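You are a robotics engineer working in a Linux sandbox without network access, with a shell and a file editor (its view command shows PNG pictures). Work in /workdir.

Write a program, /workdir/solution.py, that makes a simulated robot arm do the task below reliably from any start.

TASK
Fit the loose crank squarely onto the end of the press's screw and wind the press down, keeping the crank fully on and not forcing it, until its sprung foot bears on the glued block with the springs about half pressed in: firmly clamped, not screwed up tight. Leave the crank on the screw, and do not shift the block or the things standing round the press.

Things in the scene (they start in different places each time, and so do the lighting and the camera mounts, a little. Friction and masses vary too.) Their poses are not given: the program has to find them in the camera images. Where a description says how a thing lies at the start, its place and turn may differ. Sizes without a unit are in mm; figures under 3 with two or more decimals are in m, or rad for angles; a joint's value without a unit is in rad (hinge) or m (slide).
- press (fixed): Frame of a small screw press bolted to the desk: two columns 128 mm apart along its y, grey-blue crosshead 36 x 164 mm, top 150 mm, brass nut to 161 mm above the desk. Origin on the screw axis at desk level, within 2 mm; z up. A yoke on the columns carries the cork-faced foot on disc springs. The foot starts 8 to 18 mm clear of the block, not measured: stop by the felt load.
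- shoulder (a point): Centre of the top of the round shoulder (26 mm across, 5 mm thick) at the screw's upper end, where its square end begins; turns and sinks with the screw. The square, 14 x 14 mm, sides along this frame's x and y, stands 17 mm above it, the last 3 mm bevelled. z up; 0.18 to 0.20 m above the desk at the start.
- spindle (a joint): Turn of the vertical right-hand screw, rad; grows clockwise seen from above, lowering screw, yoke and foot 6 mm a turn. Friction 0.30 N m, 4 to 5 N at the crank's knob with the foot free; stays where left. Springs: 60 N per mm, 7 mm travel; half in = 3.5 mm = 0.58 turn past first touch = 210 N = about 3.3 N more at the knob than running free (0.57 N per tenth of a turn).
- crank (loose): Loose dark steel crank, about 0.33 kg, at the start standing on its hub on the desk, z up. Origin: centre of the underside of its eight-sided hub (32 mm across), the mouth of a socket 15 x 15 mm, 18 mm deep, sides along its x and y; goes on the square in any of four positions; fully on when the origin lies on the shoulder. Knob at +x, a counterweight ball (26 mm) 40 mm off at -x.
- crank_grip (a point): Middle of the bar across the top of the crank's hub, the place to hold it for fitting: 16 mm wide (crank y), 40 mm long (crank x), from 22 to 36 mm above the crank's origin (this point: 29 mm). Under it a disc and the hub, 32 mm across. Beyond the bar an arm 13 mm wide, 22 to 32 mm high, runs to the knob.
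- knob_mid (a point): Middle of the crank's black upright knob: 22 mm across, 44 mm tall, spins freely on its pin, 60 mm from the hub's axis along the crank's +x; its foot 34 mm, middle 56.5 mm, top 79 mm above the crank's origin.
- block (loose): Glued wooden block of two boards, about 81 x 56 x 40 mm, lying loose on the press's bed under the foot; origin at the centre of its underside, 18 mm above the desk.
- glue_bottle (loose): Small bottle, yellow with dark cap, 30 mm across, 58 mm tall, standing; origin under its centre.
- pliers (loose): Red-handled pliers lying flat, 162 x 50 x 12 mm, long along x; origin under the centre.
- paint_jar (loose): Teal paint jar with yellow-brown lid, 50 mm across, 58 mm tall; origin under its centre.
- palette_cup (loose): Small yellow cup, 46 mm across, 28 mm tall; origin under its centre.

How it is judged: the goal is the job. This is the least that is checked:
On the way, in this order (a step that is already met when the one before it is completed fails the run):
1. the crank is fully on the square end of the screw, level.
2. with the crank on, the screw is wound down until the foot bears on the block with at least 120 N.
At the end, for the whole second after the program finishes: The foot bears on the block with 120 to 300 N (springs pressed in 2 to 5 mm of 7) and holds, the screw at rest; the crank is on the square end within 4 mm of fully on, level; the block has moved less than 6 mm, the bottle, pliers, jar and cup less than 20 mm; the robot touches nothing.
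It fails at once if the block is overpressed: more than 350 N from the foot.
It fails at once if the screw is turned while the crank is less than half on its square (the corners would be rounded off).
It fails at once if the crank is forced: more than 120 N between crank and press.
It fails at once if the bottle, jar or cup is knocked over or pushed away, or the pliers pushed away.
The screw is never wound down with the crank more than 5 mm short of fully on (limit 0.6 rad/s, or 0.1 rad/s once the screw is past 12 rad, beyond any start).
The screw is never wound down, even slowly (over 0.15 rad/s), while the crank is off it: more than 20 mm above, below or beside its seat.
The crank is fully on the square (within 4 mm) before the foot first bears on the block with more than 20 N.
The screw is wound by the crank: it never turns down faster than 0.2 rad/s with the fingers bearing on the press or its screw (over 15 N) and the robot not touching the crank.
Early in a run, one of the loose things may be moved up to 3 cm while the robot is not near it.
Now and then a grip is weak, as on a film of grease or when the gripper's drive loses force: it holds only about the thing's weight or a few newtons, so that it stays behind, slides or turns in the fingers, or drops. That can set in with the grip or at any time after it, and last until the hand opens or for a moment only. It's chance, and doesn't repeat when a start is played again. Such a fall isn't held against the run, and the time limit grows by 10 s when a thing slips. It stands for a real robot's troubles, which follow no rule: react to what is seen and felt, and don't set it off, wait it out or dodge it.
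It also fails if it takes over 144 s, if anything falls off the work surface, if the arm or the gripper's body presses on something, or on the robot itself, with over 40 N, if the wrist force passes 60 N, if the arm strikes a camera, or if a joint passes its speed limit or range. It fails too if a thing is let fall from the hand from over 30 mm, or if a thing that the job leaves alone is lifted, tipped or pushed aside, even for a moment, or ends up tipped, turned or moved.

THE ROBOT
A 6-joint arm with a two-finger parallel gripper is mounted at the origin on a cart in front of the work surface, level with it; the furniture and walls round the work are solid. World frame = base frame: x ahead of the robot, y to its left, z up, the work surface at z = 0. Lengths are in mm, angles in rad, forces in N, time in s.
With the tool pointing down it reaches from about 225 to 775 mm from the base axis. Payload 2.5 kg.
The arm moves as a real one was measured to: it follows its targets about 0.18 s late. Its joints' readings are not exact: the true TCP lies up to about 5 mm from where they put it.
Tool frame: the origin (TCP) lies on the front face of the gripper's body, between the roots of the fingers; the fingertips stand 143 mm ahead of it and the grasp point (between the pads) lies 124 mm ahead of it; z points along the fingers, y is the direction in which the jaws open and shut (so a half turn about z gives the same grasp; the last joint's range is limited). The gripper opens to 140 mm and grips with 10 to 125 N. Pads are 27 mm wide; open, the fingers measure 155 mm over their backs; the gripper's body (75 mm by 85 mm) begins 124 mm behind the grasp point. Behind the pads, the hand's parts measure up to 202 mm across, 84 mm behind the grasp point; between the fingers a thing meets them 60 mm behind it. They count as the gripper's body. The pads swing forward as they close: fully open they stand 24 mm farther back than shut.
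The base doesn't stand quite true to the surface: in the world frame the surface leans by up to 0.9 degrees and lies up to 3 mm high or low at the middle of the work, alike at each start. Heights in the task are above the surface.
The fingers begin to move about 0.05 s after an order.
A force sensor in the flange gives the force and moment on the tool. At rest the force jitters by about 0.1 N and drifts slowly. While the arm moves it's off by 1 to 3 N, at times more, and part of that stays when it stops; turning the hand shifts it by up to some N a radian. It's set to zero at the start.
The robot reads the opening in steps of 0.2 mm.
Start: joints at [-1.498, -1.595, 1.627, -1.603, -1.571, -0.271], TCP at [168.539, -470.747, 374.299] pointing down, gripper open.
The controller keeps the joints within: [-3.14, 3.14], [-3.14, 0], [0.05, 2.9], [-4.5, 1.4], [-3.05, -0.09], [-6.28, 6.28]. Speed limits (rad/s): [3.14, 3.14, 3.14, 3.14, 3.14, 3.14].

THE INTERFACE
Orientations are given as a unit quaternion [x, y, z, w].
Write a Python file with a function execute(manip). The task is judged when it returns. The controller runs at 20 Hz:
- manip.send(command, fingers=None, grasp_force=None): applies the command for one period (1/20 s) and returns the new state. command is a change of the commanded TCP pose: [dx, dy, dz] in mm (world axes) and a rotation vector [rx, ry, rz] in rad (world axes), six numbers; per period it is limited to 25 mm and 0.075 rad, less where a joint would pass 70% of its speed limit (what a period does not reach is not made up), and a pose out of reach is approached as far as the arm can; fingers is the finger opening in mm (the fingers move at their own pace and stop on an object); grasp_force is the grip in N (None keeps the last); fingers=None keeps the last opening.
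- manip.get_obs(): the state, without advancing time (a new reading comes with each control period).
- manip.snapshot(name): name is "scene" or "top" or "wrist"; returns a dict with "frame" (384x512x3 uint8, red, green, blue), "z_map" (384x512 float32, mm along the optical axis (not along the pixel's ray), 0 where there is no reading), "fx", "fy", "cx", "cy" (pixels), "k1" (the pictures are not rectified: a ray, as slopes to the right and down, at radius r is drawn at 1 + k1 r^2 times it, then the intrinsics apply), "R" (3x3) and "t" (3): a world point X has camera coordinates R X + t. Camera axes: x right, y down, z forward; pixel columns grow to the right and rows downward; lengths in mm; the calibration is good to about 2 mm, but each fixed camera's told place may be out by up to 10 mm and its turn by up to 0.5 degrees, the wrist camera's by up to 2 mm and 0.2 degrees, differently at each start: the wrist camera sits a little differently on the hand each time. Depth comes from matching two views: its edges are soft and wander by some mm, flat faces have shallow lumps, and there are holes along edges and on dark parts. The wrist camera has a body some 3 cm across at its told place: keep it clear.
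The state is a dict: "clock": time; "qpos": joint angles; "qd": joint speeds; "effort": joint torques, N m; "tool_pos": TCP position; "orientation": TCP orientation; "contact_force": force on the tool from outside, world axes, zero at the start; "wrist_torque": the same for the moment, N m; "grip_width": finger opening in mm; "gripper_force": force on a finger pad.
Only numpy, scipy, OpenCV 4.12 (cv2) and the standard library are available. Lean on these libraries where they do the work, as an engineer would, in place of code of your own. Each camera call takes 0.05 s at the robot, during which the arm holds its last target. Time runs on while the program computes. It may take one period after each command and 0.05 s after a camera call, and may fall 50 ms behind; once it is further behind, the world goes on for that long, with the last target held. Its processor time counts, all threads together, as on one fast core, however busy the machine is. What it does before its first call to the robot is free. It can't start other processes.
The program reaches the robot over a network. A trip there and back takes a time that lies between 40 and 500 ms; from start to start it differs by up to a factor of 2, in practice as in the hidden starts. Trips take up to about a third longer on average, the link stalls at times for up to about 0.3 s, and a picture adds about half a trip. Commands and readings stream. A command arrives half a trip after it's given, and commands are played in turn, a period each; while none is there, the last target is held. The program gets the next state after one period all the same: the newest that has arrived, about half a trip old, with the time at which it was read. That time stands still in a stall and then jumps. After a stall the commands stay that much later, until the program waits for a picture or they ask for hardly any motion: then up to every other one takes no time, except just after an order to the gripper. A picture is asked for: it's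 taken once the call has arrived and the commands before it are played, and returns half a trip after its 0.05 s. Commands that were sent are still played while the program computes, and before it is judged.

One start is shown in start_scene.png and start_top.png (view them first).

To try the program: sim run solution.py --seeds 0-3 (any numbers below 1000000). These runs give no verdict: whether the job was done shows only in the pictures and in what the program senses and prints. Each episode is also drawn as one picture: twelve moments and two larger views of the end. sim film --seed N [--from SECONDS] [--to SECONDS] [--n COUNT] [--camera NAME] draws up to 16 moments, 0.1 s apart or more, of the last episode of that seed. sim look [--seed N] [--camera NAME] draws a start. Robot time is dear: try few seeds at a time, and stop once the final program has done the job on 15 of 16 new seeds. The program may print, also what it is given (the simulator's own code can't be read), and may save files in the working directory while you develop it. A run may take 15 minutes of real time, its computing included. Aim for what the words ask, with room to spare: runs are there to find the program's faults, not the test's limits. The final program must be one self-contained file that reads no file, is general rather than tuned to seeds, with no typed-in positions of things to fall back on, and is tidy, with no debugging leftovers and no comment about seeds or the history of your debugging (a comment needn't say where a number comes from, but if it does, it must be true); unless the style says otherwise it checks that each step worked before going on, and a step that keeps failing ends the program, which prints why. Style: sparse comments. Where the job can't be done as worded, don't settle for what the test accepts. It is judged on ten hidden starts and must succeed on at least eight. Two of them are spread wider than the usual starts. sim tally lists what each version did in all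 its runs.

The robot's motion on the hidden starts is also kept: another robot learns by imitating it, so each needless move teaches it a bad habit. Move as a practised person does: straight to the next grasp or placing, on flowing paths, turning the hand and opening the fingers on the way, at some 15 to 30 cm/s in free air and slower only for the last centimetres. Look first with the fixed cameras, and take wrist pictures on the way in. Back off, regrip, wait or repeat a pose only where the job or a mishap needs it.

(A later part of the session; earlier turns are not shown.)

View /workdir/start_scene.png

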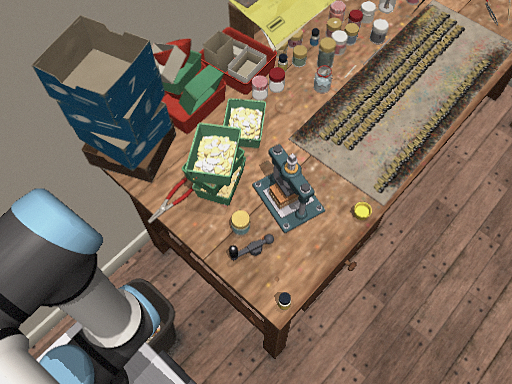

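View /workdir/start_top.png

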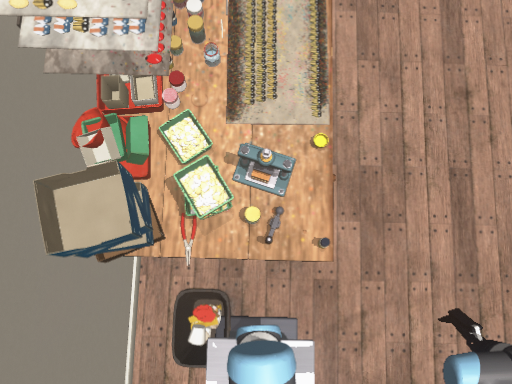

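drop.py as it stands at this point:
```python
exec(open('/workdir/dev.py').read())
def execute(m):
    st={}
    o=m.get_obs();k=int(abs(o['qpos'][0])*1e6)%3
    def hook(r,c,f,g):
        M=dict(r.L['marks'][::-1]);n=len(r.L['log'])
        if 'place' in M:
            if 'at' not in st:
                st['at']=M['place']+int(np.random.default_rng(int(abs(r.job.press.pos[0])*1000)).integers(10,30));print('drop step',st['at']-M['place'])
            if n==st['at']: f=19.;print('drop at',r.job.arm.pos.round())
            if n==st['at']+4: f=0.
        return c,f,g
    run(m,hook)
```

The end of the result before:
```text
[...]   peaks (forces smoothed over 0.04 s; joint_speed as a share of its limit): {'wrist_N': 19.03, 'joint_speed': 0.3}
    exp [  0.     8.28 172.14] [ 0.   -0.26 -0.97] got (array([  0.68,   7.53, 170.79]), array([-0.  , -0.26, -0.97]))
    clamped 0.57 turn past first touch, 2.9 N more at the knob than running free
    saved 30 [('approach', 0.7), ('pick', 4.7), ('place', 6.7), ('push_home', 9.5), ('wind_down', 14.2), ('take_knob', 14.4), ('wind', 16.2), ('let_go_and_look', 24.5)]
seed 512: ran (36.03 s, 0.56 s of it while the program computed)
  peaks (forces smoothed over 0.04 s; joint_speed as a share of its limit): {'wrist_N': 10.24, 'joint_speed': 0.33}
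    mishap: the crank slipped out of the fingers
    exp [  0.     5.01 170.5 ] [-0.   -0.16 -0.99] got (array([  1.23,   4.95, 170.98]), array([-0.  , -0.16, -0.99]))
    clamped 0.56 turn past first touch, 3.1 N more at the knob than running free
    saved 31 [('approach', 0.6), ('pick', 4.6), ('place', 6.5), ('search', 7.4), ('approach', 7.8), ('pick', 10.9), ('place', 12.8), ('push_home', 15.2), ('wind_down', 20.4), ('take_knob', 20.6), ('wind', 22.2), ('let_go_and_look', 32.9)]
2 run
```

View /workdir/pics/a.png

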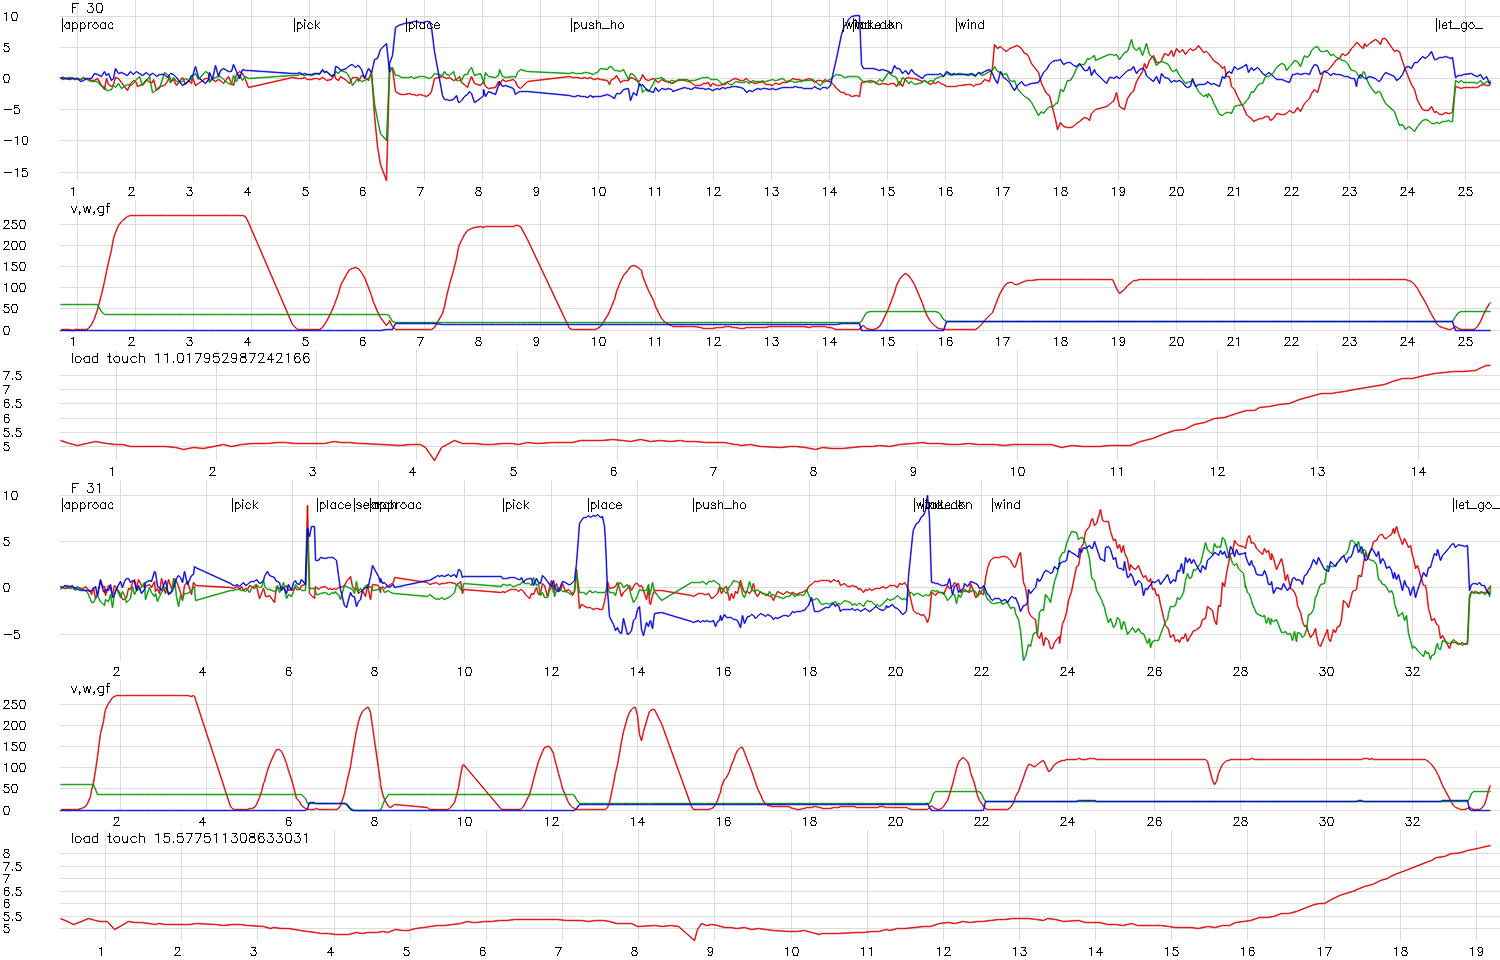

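```bash
cd /workdir; sed -n '1,62p;290,375p' solution.py; echo ......; sed -n '/^class Job/,$p' solution.py; awk 'length>120{print FILENAME": "FNR": "length}' solution.py
```

```text
"""Fit the loose crank onto the press's screw and wind until the springs are half pressed in."""
from collections import deque, namedtuple

import cv2
import numpy as np
from scipy.interpolate import BPoly
from scipy.ndimage import gaussian_filter1d, map_coordinates, median_filter
from scipy.optimize import least_squares
from scipy.signal.windows import tukey
from scipy.spatial import cKDTree
from scipy.spatial.transform import Rotation as Rot

DT = 0.05
X, Y, Z = np.eye(3)

# Hand and wrist camera, in the tool frame.
TIP = 143.0
PAD_HALF_WIDTH = 13.5
MOUNT_ROT = Rot.from_rotvec([-0.16744, -0.16759, 1.56534])
MOUNT_POS = np.array([71.9, 6.53, -79.36])
SIGHT_BIAS = np.array([0.0, 0.7, 0.0])  # measured: true less seen place of the screw ahead of the hand
MOMENT_ARM = 0.336  # m from the pads' contact to the point the wrist moment refers to

# Crank and screw.
KNOB_RADIUS = 60.0
SQUARE_HEIGHT = 17.0
SINK = 6.0 / (2 * np.pi)  # mm per rad
HALF_IN = 3.5 / SINK      # rad past first touch
LOAD_SLOPE = 0.9          # N at the knob per rad past first touch
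MOST_WINDING = 27.0       # rad

# TCP heights: above the crank's origin for the grips, above the desk for travel.
BAR_GRIP = TIP + 25.0
KNOB_GRIP = TIP + 40.0
TRAVEL = BAR_GRIP + 232.0
BAR_OPENING, KNOB_OPENING = 36.0, 44.0
BAR_FORCE, KNOB_FORCE = 13.0, 18.0  # light, so that the crank slides in the pads before it is forced
LIFT_FORCE = 110.0
PUSH_SPEED = 7.5  # mm/s
WIND_SPEED, WIND_ACCEL = 2.0, 5.0  # rad/s, rad/s^2
CORNER_CUT = 0.28  # mm per (rad/s)^2 by which the lagging arm shrinks the circle

# Places to look at the crank from, in the frame of the grip on it.
CLOSE_LOOKS = np.array([[-30, 0, -80], [-45, 15, -72], [-45, -15, -72], [-45, 30, -72], [-45, -30, -72]], float)
HIGH_LOOK = np.array([-30.0, 0.0, -160.0])

# A toppled crank is lifted by its knob and stood up with the hand leaning out to the robot's right.
PINCH = np.array([KNOB_RADIUS, 0.0, 58.0])
PINCH_REACH = TIP - 7.0
LEAN, LEAN_TOWARD = np.radians(73), -Y

CELL = 4.0
WORK_CENTRE, WORK_REACH = np.array([530.0, 0.0, 0.0]), 340.0

Pose = namedtuple("Pose", "pos rot")


class Mishap(Exception):
    """A step did not work and may be tried again."""


class GiveUp(Exception):


def loose_steel(view, desk, press):
    """Colourless points low over the desk and outside the press."""
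    points = view.points[view.colourless()]
    height = desk.height(points)
    in_press = (abs(local(press, points)[:, :2]) < [50, 85]).all(1)
    points = points[(height > 7) & (height < 90) & ~in_press]
    return points[abs(local(view.hand, points)[:, 2] - TIP / 2) > TIP / 2 + 6]


def spot_standing(points, desk, centre, reach):
    score, pos, turn = match([points, points[desk.height(points) > 48]], STANDING, centre, reach)
    return Pose(desk.above(pos, 0), desk.upright(turn)) if score > 0.5 else None


def find_fallen(view, desk, press, centre, reach):
    """The crank's pose, standing, leaning or on its side, or None."""
    points = loose_steel(view, desk, press)
    guesses = [spot_standing(points, desk, centre, reach)]
    for side, shapes in LYING.items():
        _, pos, turn = match([points, points[desk.height(points) > 48]], shapes, centre, reach)
        rot = desk.upright(turn) * Rot.from_rotvec(-side * X * np.pi / 2)
        guesses.append(Pose(desk.above(pos, 14) - rot.apply(27 * Z), rot))
    fits = [fit_crank(points, guess, [X, Y, Z]) for guess in guesses if guess]
    crank, score = max(fits, key=lambda fit: fit[1])
    return crank if score > 0.62 else None


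class DeskPlan:
    """Where the desk is bare, from a fixed camera's picture; the crank counts as absent."""

    def __init__(self, view, desk, crank):
        height = cv2.medianBlur(np.where(view.valid, desk.height(view.points), 0).astype(np.float32), 5)[::2, ::2]
        points, rays = view.points[::2, ::2], view.rays[::2, ::2]
        on_plane = view.eye - rays * (desk.height(view.eye) / (rays @ desk.up))[..., None]
        taken = (abs(height) > 8) & (np.linalg.norm(on_plane - WORK_CENTRE, axis=-1) < 500)
        taken[taken] = crank_distance(local(crank, points[taken])) > 25
        self.taken = cKDTree(on_plane[taken][:, :2])
        self.tall = points[taken & (height > 75)]

    def room(self, points):
        return self.taken.query(points[..., :2])[0]

    def clear_spot(self):
        """The place with most room for the crank and the leaning hand."""
        spots = WORK_CENTRE[:2] + np.mgrid[-100:101:10, -170:171:10].reshape(2, -1).T
        corridor = spots[:, None] + np.arange(0, 401, 50)[:, None] * LEAN_TOWARD[:2]
        leaning_room = cKDTree(self.tall[:, :2]).query(corridor)[0].min(1) - 30
        return np.r_[spots[np.minimum(self.room(spots), leaning_room).argmax()], 0]


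def hand_room(hand, points):
    """Side clearance of the nearly shut hand coming down its own axis, overlooking a dozen stray points."""
    x, y, z = local(hand, points).T
    fingers = np.maximum(abs(x) - 17, abs(y) - np.interp(z, [-20, 0, 68, 78, 100], [64, 57, 49, 38, 26]))
    body = np.maximum.reduce([abs(x) - 38, abs(y) - 43, z - 5])
    camera = np.maximum(np.hypot(x - MOUNT_POS[0], y - MOUNT_POS[1]), z - MOUNT_POS[2]) - 18
    gaps = np.minimum.reduce([fingers, body, camera])[z < TIP]
    return np.sort(np.r_[gaps, np.full(13, np.inf)])[12]


def clutter(view, desk, crank):
    """Points of whatever stands round the crank, from a wrist picture."""
    depth, kernel = np.where(view.valid, view.depth, np.float32(1e4)), np.ones((5, 5))
    smooth = view.valid & (cv2.dilate(view.depth, kernel) - cv2.erode(depth, kernel) < 25)
    p = view.points[::2, ::2][smooth[::2, ::2]]
    p = p[(desk.height(p) > 14) & (np.linalg.norm((p - crank.pos)[:, :2], axis=1) < 220)]
    own = (local(view.hand, p)[:, 2] < TIP + 8) & (abs(local(view.hand, p)[:, 0]) < 45)
    return p[~own & (crank_distance(local(crank, p)) > 12)]


def off_centre(held):
    """How far the gripped part of the bar lies from midway between the pads."""
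    return Y * (held.pos + held.rot.apply(32 * Z))[1]


def measure_held(view, expected):
    """The crank's pose in the tool frame, or None if unclear."""
    p = local(view.hand, view.points[view.valid])
    x, y = abs(p[:, 0]), abs(p[:, 1])
    p = p[(p[:, 2] > 50) & (p[:, 2] < 195) & (x < 95) & (y < np.where(x > 27, 14 + 55 * abs(expected.rot.apply(Z)[1]), 4.5))]
    if len(p) < 100:
        return None
    pinch = Pose(Z * (TIP - 5), Rot.identity())
    relative = compose(inverse(pinch), expected)
......
class Job:
    def __init__(self, manip):
        self.arm = Arm(manip)
        self.camera_error = np.zeros(3)
        self.desk = self.press = self.shoulder = self.plan = None
        self.clutter = np.empty((0, 3))
        self.gauge = LoadGauge()
        self.zero_turn = self.turned = 0.0

    def run(self):
        self.wind_down(self.fit_crank_on(self.survey()))

    def wrist_view(self, calibrate=False):
        view = self.arm.look("wrist")
        if calibrate:
            self.camera_error = camera_error(view, self.arm.width)
        view.shift(-view.hand.rot.apply(self.camera_error))
        return view

    def tilt(self, crank):
        return np.degrees(np.arccos(np.clip(crank.rot.apply(Z) @ self.desk.up, -1, 1)))

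    def survey(self):
        """Rough places of the press and the crank from the fixed cameras."""
        for camera in ("top", "scene"):
            view = self.arm.look(camera)
            view.shift(Z * Desk(view).height(WORK_CENTRE))  # the desk's level is surer than the camera's place
            self.desk = Desk(view)
            self.press = self.press or find_press(view, self.desk)
            if self.press:
                crank = spot_standing(loose_steel(view, self.desk, self.press), self.desk, WORK_CENTRE, WORK_REACH)
                if crank:
                    self.plan = DeskPlan(view, self.desk, crank)
                    return crank
        raise GiveUp("the fixed cameras do not show the " + ("crank" if self.press else "press"))

    def fit_crank_on(self, crank):
        """Get the crank fully onto the screw; returns its pose there."""
        for attempt in range(6):
            try:
                if self.desk.height(crank.pos) < 150:
                    facing = heading(self.arm.rot) if attempt else bearing(self.press.pos - crank.pos)
                    crank = self.approach(crank, facing)
                if self.tilt(crank) < 45:
                    return self.place(self.pick(crank))
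                crank = self.stand_up(crank)
            except Mishap as mishap:
                print("mishap:", mishap)
                crank = self.search(crank)
                if self.is_seated(crank):
                    return crank
        raise GiveUp("the crank could not be fitted")

    def grip_pose(self, crank, facing):
        """The hand on the bar, its camera toward the given bearing, or on a toppled crank's knob.

        The hand is rolled sideways just as far as it takes to clear what stands beside the crank.
        """
        x, y, z = crank.rot.as_matrix().T
        grips = []
        for roll in np.radians([0, 3, -3, 6, -6, 9, -9, 12, -12, 15, -15]):
            if self.tilt(crank) < 45:
                rolled, edge = Rot.from_rotvec(x * roll), -16 * np.sign(roll) * y  # keeps the low fingertip off the disc
                front, down = x * np.copysign(1, np.cos(bearing(x) - facing)), rolled.apply(-z)
                pos = crank.pos + edge + rolled.apply(z * BAR_GRIP - edge)
            else:
                front, down = z, Rot.from_rotvec(z * roll).apply(-y * np.copysign(1, y @ self.desk.up))
                pos = crank.pos + crank.rot.apply(PINCH) - down * (PINCH_REACH + 14 * abs(roll))
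            grips.append(Pose(pos, Rot.from_matrix(np.c_[front, np.cross(down, front), down])))
            if hand_room(grips[-1], self.clutter) > 7:
                return grips[-1]
        return max(grips, key=lambda grip: hand_room(grip, self.clutter))

    def approach(self, crank, facing):
        """Fly to just over the crank and measure it; hard by anything tall, look from higher up first."""
        def room(look, points):
            return hand_room(self.viewpoint(crank, facing, look), points)

        look = max(CLOSE_LOOKS, key=lambda look: min(room(look, self.plan.tall), 40))
        if room(look, self.plan.tall) < 40:
            crank = self.look_at(crank, facing, HIGH_LOOK)
            facing = heading(self.arm.rot)
            look = max(CLOSE_LOOKS, key=lambda look: min(room(look, self.plan.tall) + 15, room(look, self.clutter), 15))
            if room(look, self.clutter) < 4:
                return crank
        return self.look_at(crank, facing, look)

    def viewpoint(self, crank, facing, look):
        return compose(self.grip_pose(crank, facing), Pose(look, Rot.identity()))

    def look_at(self, crank, facing, look):
        arm = self.arm
        for last_try in (False, True):
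            goal = self.viewpoint(crank, facing, look)
            level = max(self.desk.height(arm.pos), self.desk.height(goal.pos))
            over = self.desk.above(goal.pos, min(level + 0.4 * np.linalg.norm((goal.pos - arm.pos)[:2]), TRAVEL))
            arm.glide([arm.pos + 0.65 * (over - arm.pos), over, goal.pos], goal.rot, 280, fingers=BAR_OPENING)
            view = self.wrist_view(calibrate=True)
            if self.shoulder is None:
                self.desk = Desk(view)
            points = loose_steel(view, self.desk, self.press)
            guess = spot_standing(points, self.desk, crank.pos, 64)
            seen, score = fit_crank(points, guess, [Z]) if guess else (None, 0.0)
            if self.tilt(crank) > 8 or (score < 0.88 and last_try):
                seen = find_fallen(view, self.desk, self.press, crank.pos, 100)
            elif score < 0.88:
                seen = None
            if seen:
                self.clutter = np.r_[self.clutter, clutter(view, self.desk, seen)]
                return seen
            # It may have shifted and be half hidden by a finger: centre on the part that shows.
            shifts = np.mgrid[-40:41:8, -40:41:8, 0:1].reshape(3, -1).T
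            crank = best_guess(points, [Pose(crank.pos + shift, crank.rot) for shift in shifts])
            if last_try or len(points) < 200 or hand_room(self.viewpoint(crank, facing, look), self.plan.tall) < 20:
                raise Mishap("the crank is not where it was seen")

    def take(self, grip, force, widths, part):
        arm, back = self.arm, -grip.rot.apply(Z)
        room = hand_room(grip, self.clutter)
        if room < -2:
            raise GiveUp(f"the hand has no room to grip the crank's {part}")
        above = max((arm.pos - grip.pos) @ back, 70)
        if (grip.rot * arm.rot.inv()).magnitude() > 0.4:  # finish a large turn before going down among things
            arm.glide([grip.pos + back * above], grip.rot, fingers=BAR_OPENING)
        arm.glide([grip.pos + back * 0.9 * above, grip.pos + back * 0.75 * above, grip.pos], grip.rot, 180,
                  (0.0, 0.6), BAR_OPENING + np.clip(2 * (room - 18), 0, 12))
        arm.hold(4)
        if not widths[0] < arm.close(force) < widths[1]:
            raise Mishap(f"the fingers closed to {arm.width:.0f} mm, not on the {part}")

    def pick(self, crank):
        """Grip the bar; returns the crank's pose in the tool frame."""
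        grip = self.grip_pose(crank, heading(self.arm.rot))
        self.take(grip, BAR_FORCE, (9, 19), "bar")
        held = compose(inverse(grip), crank)
        return Pose(held.pos - off_centre(held), held.rot)

    def stand_up(self, crank):
        """Lift a toppled crank by its knob, swing the knob upright and set it down; returns its rough pose."""
        arm, desk, up = self.arm, self.desk, self.desk.up
        spot = desk.above(self.plan.clear_spot(), 0)
        self.take(self.grip_pose(crank, 0), LIFT_FORCE, (12, 25), "knob")
        plumb = desk.downward(bearing(-LEAN_TOWARD))
        high = desk.above(spot, PINCH_REACH + 320)
        lifted = arm.pos - arm.rot.apply(310 * Z)
        arm.glide([lifted, lifted, high], plumb, 150, (0.5, 1.0), watch=self.check_held)
        leaning = plumb * Rot.from_rotvec(Y * LEAN)
        rest = np.pi / 2 - LEAN
        pinch = spot + LEAN_TOWARD * 40 + up * (PINCH[2] * np.cos(rest) + (KNOB_RADIUS + 16) * np.sin(rest) + 1)
        goal = pinch - leaning.apply(Z * PINCH_REACH)
        arm.glide([goal + up * 300, goal + up * 170, goal], leaning, 140, (0.0, 0.65), watch=self.check_held)
        arm.hold(8)
        arm.hold(10, 60.0)
        arm.glide([goal + up * 120, desk.above(spot, BAR_GRIP + 130)], plumb, 200, (0.25, 1.0))
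        return Pose(spot, desk.upright(bearing(LEAN_TOWARD)))

    def search(self, crank):
        """Find the crank again after a mishap, given where it was last seen."""
        arm, desk = self.arm, self.desk
        lost_at = arm.measured().pos
        at_screw = self.shoulder and np.linalg.norm((lost_at - self.shoulder.pos)[:2]) < 45
        left_behind = np.linalg.norm(lost_at - self.grip_pose(crank, 0).pos) < 60
        arm.brake()
        if at_screw and desk.height(lost_at) > TIP + 150:
            crank = self.let_go_and_look()
            if crank:
                self.clutter = self.clutter[:0]
                return crank
        elif left_behind:
            arm.hold(4, BAR_OPENING)
            return crank
        rot = desk.downward(heading(arm.rot))
        goal = desk.above(lost_at - rot.apply(20 * X), TRAVEL + 20)
        arm.glide([desk.above(arm.pos, TRAVEL + 20), goal], rot, turning=(0.3, 1.0))
        arm.hold(12, 140.0)
        for camera in ("wrist", "scene", "top"):
            view = self.wrist_view() if camera == "wrist" else arm.look(camera)
            crank = find_fallen(view, desk if camera == "wrist" else Desk(view), self.press, lost_at, 260)
            if crank:
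                if camera == "wrist":
                    self.clutter = clutter(view, desk, crank)
                return crank
        raise GiveUp("the crank is lost from sight")

    def check_held(self):
        if self.arm.width < 5:
            raise Mishap("the crank slipped out of the fingers")

    def place(self, held):
        """Carry the crank to the screw and push it home; returns its pose there."""
        arm, desk = self.arm, self.desk
        knob_in_view = held.rot.apply(X)[0] > 0
        clear_sight = np.array([96.0, 24.0, 0.0] if knob_in_view else [84.0, 6.0, 0.0])
        yaw = heading(arm.rot)
        aside = wrap(bearing(self.press.pos - arm.pos) - bearing(arm.rot.apply(clear_sight)))
        yaw += aside - np.clip(aside, -0.6, 0.6)
        for attempt in range(4):
            rot = desk.downward(yaw)
            screw = (self.shoulder or self.press).pos
            goal = desk.above(screw - rot.apply(clear_sight + attempt * 6 * (X + Y)), TRAVEL)
            over = desk.above(arm.pos, TRAVEL)
            out = arm.pos - arm.rot.apply(Z) * 0.75 * np.linalg.norm(over - arm.pos)
            arm.glide([out, over + 0.25 * (goal - over), goal], rot, turning=(0.4, 1.0), watch=self.check_held)
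            arm.hold(2)
            view = self.wrist_view()
            self.check_held()
            in_hand, shoulder = measure_held(view, held), measure_screw(view, desk, screw)
            if not (in_hand and shoulder):
                print("mishap: no clear sight of the", "screw" if in_hand else "crank in the hand")
                continue
            # The pads centre the bar, so what it seems off centre by is the camera's error.
            skew = off_centre(in_hand)
            held = Pose(in_hand.pos - skew, in_hand.rot)
            self.shoulder = Pose(shoulder.pos + rot.apply(SIGHT_BIAS - skew), shoulder.rot)
            now = heading(rot * held.rot)
            seated = Pose(self.shoulder.pos, desk.upright(now + wrap(heading(shoulder.rot) - now, np.pi / 2)))
            hand = self.push_home(compose(seated, inverse(held)))
            if hand:
                return compose(hand, held)
            print("mishap: the socket butted against the square")
            yaw = heading(arm.rot)
        raise GiveUp("the socket could not be brought onto the square")

    def push_home(self, hand):
        """Lower the socket over the square by feel; returns the hand's seated pose, or None if blocked."""
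        arm, up = self.arm, self.desk.up
        home, lift = hand.pos, SQUARE_HEIGHT + 3
        over = home + up * max((arm.pos - home) @ up, lift + 12)
        arm.glide([over, over, home + up * lift], hand.rot, 170, turning=(0.0, 0.75), watch=self.check_held)
        free_force, free_moment = arm.mean("contact_force"), arm.mean("wrist_torque")
        for _ in range(300):
            self.check_held()
            felt = (arm.measured().pos - home) @ up
            if felt > SQUARE_HEIGHT + 1.5:
                free_force, free_moment = arm.mean("contact_force"), arm.mean("wrist_torque")
            push = (arm.state["contact_force"] - free_force) @ up
            if felt < 3 and push > 5:
                return Pose(home + up * felt, hand.rot)
            if felt < -4 or (push > 13 and felt < SQUARE_HEIGHT / 2):
                raise Mishap("the crank did not seat at the expected height")
            if push > 13:
                break
            if 3 < felt < SQUARE_HEIGHT:
                side = np.cross(up, arm.state["wrist_torque"] - free_moment) / MOMENT_ARM
                home = home + 0.012 * (side - np.clip(side, -0.6, 0.6))
            # The readings come late and the socket may butt at any depth, so never run far ahead of them.
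            lead = np.interp(felt, [1, 3.5, SQUARE_HEIGHT - 5, SQUARE_HEIGHT - 3], [1.5, 4.0, 4.0, 2.8])
            lift = min(lift, max(lift - PUSH_SPEED * DT, min(felt - lead, SQUARE_HEIGHT - 1.5)))
            arm.step(home + up * lift, hand.rot)
        arm.glide([home + up * (SQUARE_HEIGHT + 10)], speed=100, watch=self.check_held)
        return None

    def seat(self):
        return self.shoulder.pos - self.desk.up * SINK * self.turned

    def is_seated(self, crank):
        return bool(self.shoulder) and np.linalg.norm(crank.pos - self.seat()) < 3.5 and self.tilt(crank) < 6

    def let_go_and_look(self, ahead=60):
        """Open, rise clear of the knob, drawing back until the screw is in view; returns the crank's pose."""
        arm, up = self.arm, self.desk.up
        if arm.width > 5:
            arm.hold(5, KNOB_OPENING)
        rot = self.desk.downward(heading(arm.rot))
        front = rot.apply(X)
        over = arm.pos + up * max((self.seat() - arm.pos) @ up + TIP + 105, 0)
        goal = over - front * max(ahead - (self.seat() - over) @ front, 0)
        arm.glide([over, over, goal], rot, 200, turning=(0.4, 1.0))
        return measure_on_screw(self.wrist_view(), self.desk, self.seat())

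    def wind_down(self, crank):
        arm, gauge = self.arm, self.gauge
        self.zero_turn = heading(crank.rot)
        arm.hold(4, KNOB_OPENING)
        for _ in range(5):
            try:
                self.take_knob(crank)
                self.wind()
                crank = self.let_go_and_look(ahead=30)
            except Mishap as mishap:
                print("mishap:", mishap)
                crank = self.let_go_and_look()
            if crank is None or not self.is_seated(crank):
                crank = self.let_go_and_look(ahead=85)
            if crank is None or not self.is_seated(crank):
                raise GiveUp("the crank is no longer fully on the screw")
            self.turned += wrap(self.zero_turn - heading(crank.rot) - self.turned)
            if gauge.touch and gauge.extra > 1.5 and self.turned > gauge.touch + HALF_IN - 0.7:
                print(f"clamped {(self.turned - gauge.touch) / (2 * np.pi):.2f} turn past first touch, "
                      f"{gauge.extra:.1f} N more at the knob than running free")
                return
        raise GiveUp("the winding keeps being interrupted")

    def spoke(self, turn):
        return self.desk.upright(self.zero_turn - turn).apply(X)

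    def take_knob(self, crank):
        arm, up = self.arm, self.desk.up
        goal = crank.pos + self.spoke(self.turned) * KNOB_RADIUS + up * KNOB_GRIP
        above = (arm.pos - goal) @ up
        controls = [goal + up * above] * 2 if above > 40 else [(arm.pos + goal - up * above) / 2]
        arm.glide([*controls, goal], self.desk.downward(heading(arm.rot)), 170, fingers=KNOB_OPENING)
        arm.hold(2)
        if not 18 < arm.close(KNOB_FORCE) < 25:
            raise Mishap(f"the fingers closed to {arm.width:.0f} mm, not on the knob")

    def wind(self):
        """Circle the gripped knob clockwise until the springs are half in."""
        arm, up, gauge = self.arm, self.desk.up, self.gauge
        grip, free_force = arm.width, arm.mean("contact_force")
        first = order = felt = self.turned
        centre = arm.pos - self.spoke(first) * KNOB_RADIUS + up * SINK * first
        radius, trouble = KNOB_RADIUS, None
        speed = slack = rise = 0.0
        for _ in range(600):
            offset = arm.measured().pos - centre
            advance = np.arctan2(offset @ self.spoke(felt + np.pi / 2), offset @ self.spoke(felt))
            felt += advance
            # The wrist moment shows the side forces on the knob far more steadily than the force reading.
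            spoke, moment = self.spoke(felt), arm.state["wrist_torque"]
            load, outward = moment @ spoke / MOMENT_ARM, moment @ np.cross(spoke, up) / MOMENT_ARM
            upward = (arm.state["contact_force"] - free_force) @ up
            slack = slack + advance if load < 2 else 0.0
            if abs(arm.width - grip) > 2.5 or slack > 0.6:
                trouble = trouble or "the knob slipped in the fingers"
            elif max(abs(outward), abs(upward), load) > 25:
                trouble = trouble or "the crank binds"
            if not trouble:
                self.turned = felt
                if felt > first + 0.4 and load > 2 and abs(outward) < 11:
                    gauge.add(felt, load)
                # Give way to steady side loads, so that the circle settles on the screw's axis.
                centre = centre + advance * 0.05 * outward * spoke
                radius += advance * 0.04 * outward
                rise = np.clip(rise + advance * 0.04 * (upward - np.clip(upward, -1, 5)), -1.5, 1.5)
            goal = max(gauge.touch + HALF_IN, first + 0.8) if gauge.touch else MOST_WINDING
            room = 0.0 if trouble else max(min(goal, felt + 3.0) - order, 0.0)
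            wanted = min(WIND_SPEED, np.sqrt(1.6 * WIND_ACCEL * room), room / DT) if speed or room > 0.25 else 0.0
            speed = np.clip(wanted, speed - (2 if trouble else 1) * WIND_ACCEL * DT, speed + WIND_ACCEL * DT)
            if speed < 1e-3:
                speed = 0.0
                if trouble:
                    gauge.forget_after(max(self.turned - 0.7, first))
                    raise Mishap(trouble)
                if order - felt < 0.08:
                    break
            order += speed * DT
            reach = radius + CORNER_CUT * speed ** 2
            arm.step(centre + self.spoke(order) * reach + up * (rise - SINK * order), arm.rot)
        if not gauge.touch:
            self.let_go_and_look()
            raise GiveUp("the foot was never felt to touch the block")


def execute(manip):
    try:
        Job(manip).run()
    except GiveUp as reason:
        print("stopped:", reason)
solution.py: 371: 125
solution.py: 638: 121
```

```bash
cd /workdir; python3 - <<'E'
s=open('solution.py').read()
def rep(a,b,n=1):
    global s
    assert s.count(a)==n,(a,s.count(a))
    s=s.replace(a,b)
rep('''    def room(self, points):
        return self.taken.query(points[..., :2])[0]

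''','')
rep("np.minimum(self.room(spots), leaning_room)","np.minimum(self.taken.query(spots)[0], leaning_room)")
rep('''    p = p[(p[:, 2] > 50) & (p[:, 2] < 195) & (x < 95) & (y < np.where(x > 27, 14 + 55 * abs(expected.rot.apply(Z)[1]), 4.5))]
''','''    clear_of_fingers = y < np.where(x > 27, 14 + 55 * abs(expected.rot.apply(Z)[1]), 4.5)
    p = p[(p[:, 2] > 50) & (p[:, 2] < 195) & (x < 95) & clear_of_fingers]
''')
rep('''                rolled, edge = Rot.from_rotvec(x * roll), -16 * np.sign(roll) * y  # keeps the low fingertip off the disc
''','''                rolled = Rot.from_rotvec(x * roll)
                edge = -16 * np.sign(roll) * y  # rolling about the hub's edge keeps the low fingertip off the disc
''')
rep('''    def run(self):
        self.wind_down(self.fit_crank_on(self.survey()))
''','''    def run(self):
        crank = self.survey()
        crank = self.fit_crank_on(crank)
        self.wind_down(crank)
''')
open('solution.py','w').write(s)
E
sed -i "s/int(np.random.default_rng(int(abs(r.job.press.pos\[0\])\*1000)).integers(10,30))/29/" drop.py
sim run drop.py --seeds 6 | grep -v -e drawn -e printed; sim run solution.py --seeds 600-607 | grep -v -e drawn -e printed
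```

```text
seed 6: ran (35.58 s, 0.5 s of it while the program computed)
  peaks (forces smoothed over 0.04 s; joint_speed as a share of its limit): {'wrist_N': 9.69, 'joint_speed': 0.27}
    drop step 29
    mishap: the crank slipped out of the fingers
    drop at [490. -34. 329.]
    clamped 0.56 turn past first touch, 3.0 N more at the knob than running free
    saved 32 [('approach', 0.6), ('pick', 4.1), ('place', 6.0), ('search', 6.9), ('approach', 7.4), ('pick', 9.1), ('place', 11.1), ('push_home', 13.7), ('wind_down', 18.8), ('take_knob', 19.0), ('wind', 20.6), ('let_go_and_look', 32.0)]
1 run
seed 600: ran (33.23 s, 0.26 s of it while the program computed)
  peaks (forces smoothed over 0.04 s; joint_speed as a share of its limit): {'wrist_N': 9.75, 'joint_speed': 0.28}
    mishap: the crank slipped out of the fingers
    clamped 0.57 turn past first touch, 2.9 N more at the knob than running free
seed 601: ran (31.48 s, 0.17 s of it while the program computed)
  peaks (forces smoothed over 0.04 s; joint_speed as a share of its limit): {'wrist_N': 9.23, 'joint_speed': 0.22}
    clamped 0.57 turn past first touch, 3.0 N more at the knob than running free
seed 602: ran (37.0 s, 0.45 s of it while the program computed)
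  peaks (forces smoothed over 0.04 s; joint_speed as a share of its limit): {'wrist_N': 14.19, 'joint_speed': 0.27}
    mishap: the crank slipped out of the fingers
    clamped 0.56 turn past first touch, 2.9 N more at the knob than running free
seed 603: ran (32.88 s, 0.24 s of it while the program computed)
  peaks (forces smoothed over 0.04 s; joint_speed as a share of its limit): {'wrist_N': 16.88, 'joint_speed': 0.26}
    clamped 0.57 turn past first touch, 3.1 N more at the knob than running free
seed 604: ran (35.44 s, 0.25 s of it while the program computed)
  peaks (forces smoothed over 0.04 s; joint_speed as a share of its limit): {'wrist_N': 16.38, 'joint_speed': 0.2}
    mishap: the crank slipped out of the fingers
    clamped 0.56 turn past first touch, 3.1 N more at the knob than running free
seed 605: ran (31.41 s, 0.22 s of it while the program computed)
  peaks (forces smoothed over 0.04 s; joint_speed as a share of its limit): {'wrist_N': 12.28, 'joint_speed': 0.43}
    clamped 0.57 turn past first touch, 3.0 N more at the knob than running free
seed 606: ran (28.98 s, 0.23 s of it while the program computed)
  peaks (forces smoothed over 0.04 s; joint_speed as a share of its limit): {'wrist_N': 9.35, 'joint_speed': 0.26}
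    clamped 0.58 turn past first touch, 3.0 N more at the knob than running free
seed 607: ran (31.95 s, 0.17 s of it while the program computed)
  peaks (forces smoothed over 0.04 s; joint_speed as a share of its limit): {'wrist_N': 8.54, 'joint_speed': 0.26}
    clamped 0.55 turn past first touch, 2.9 N more at the knob than running free
8 run
```

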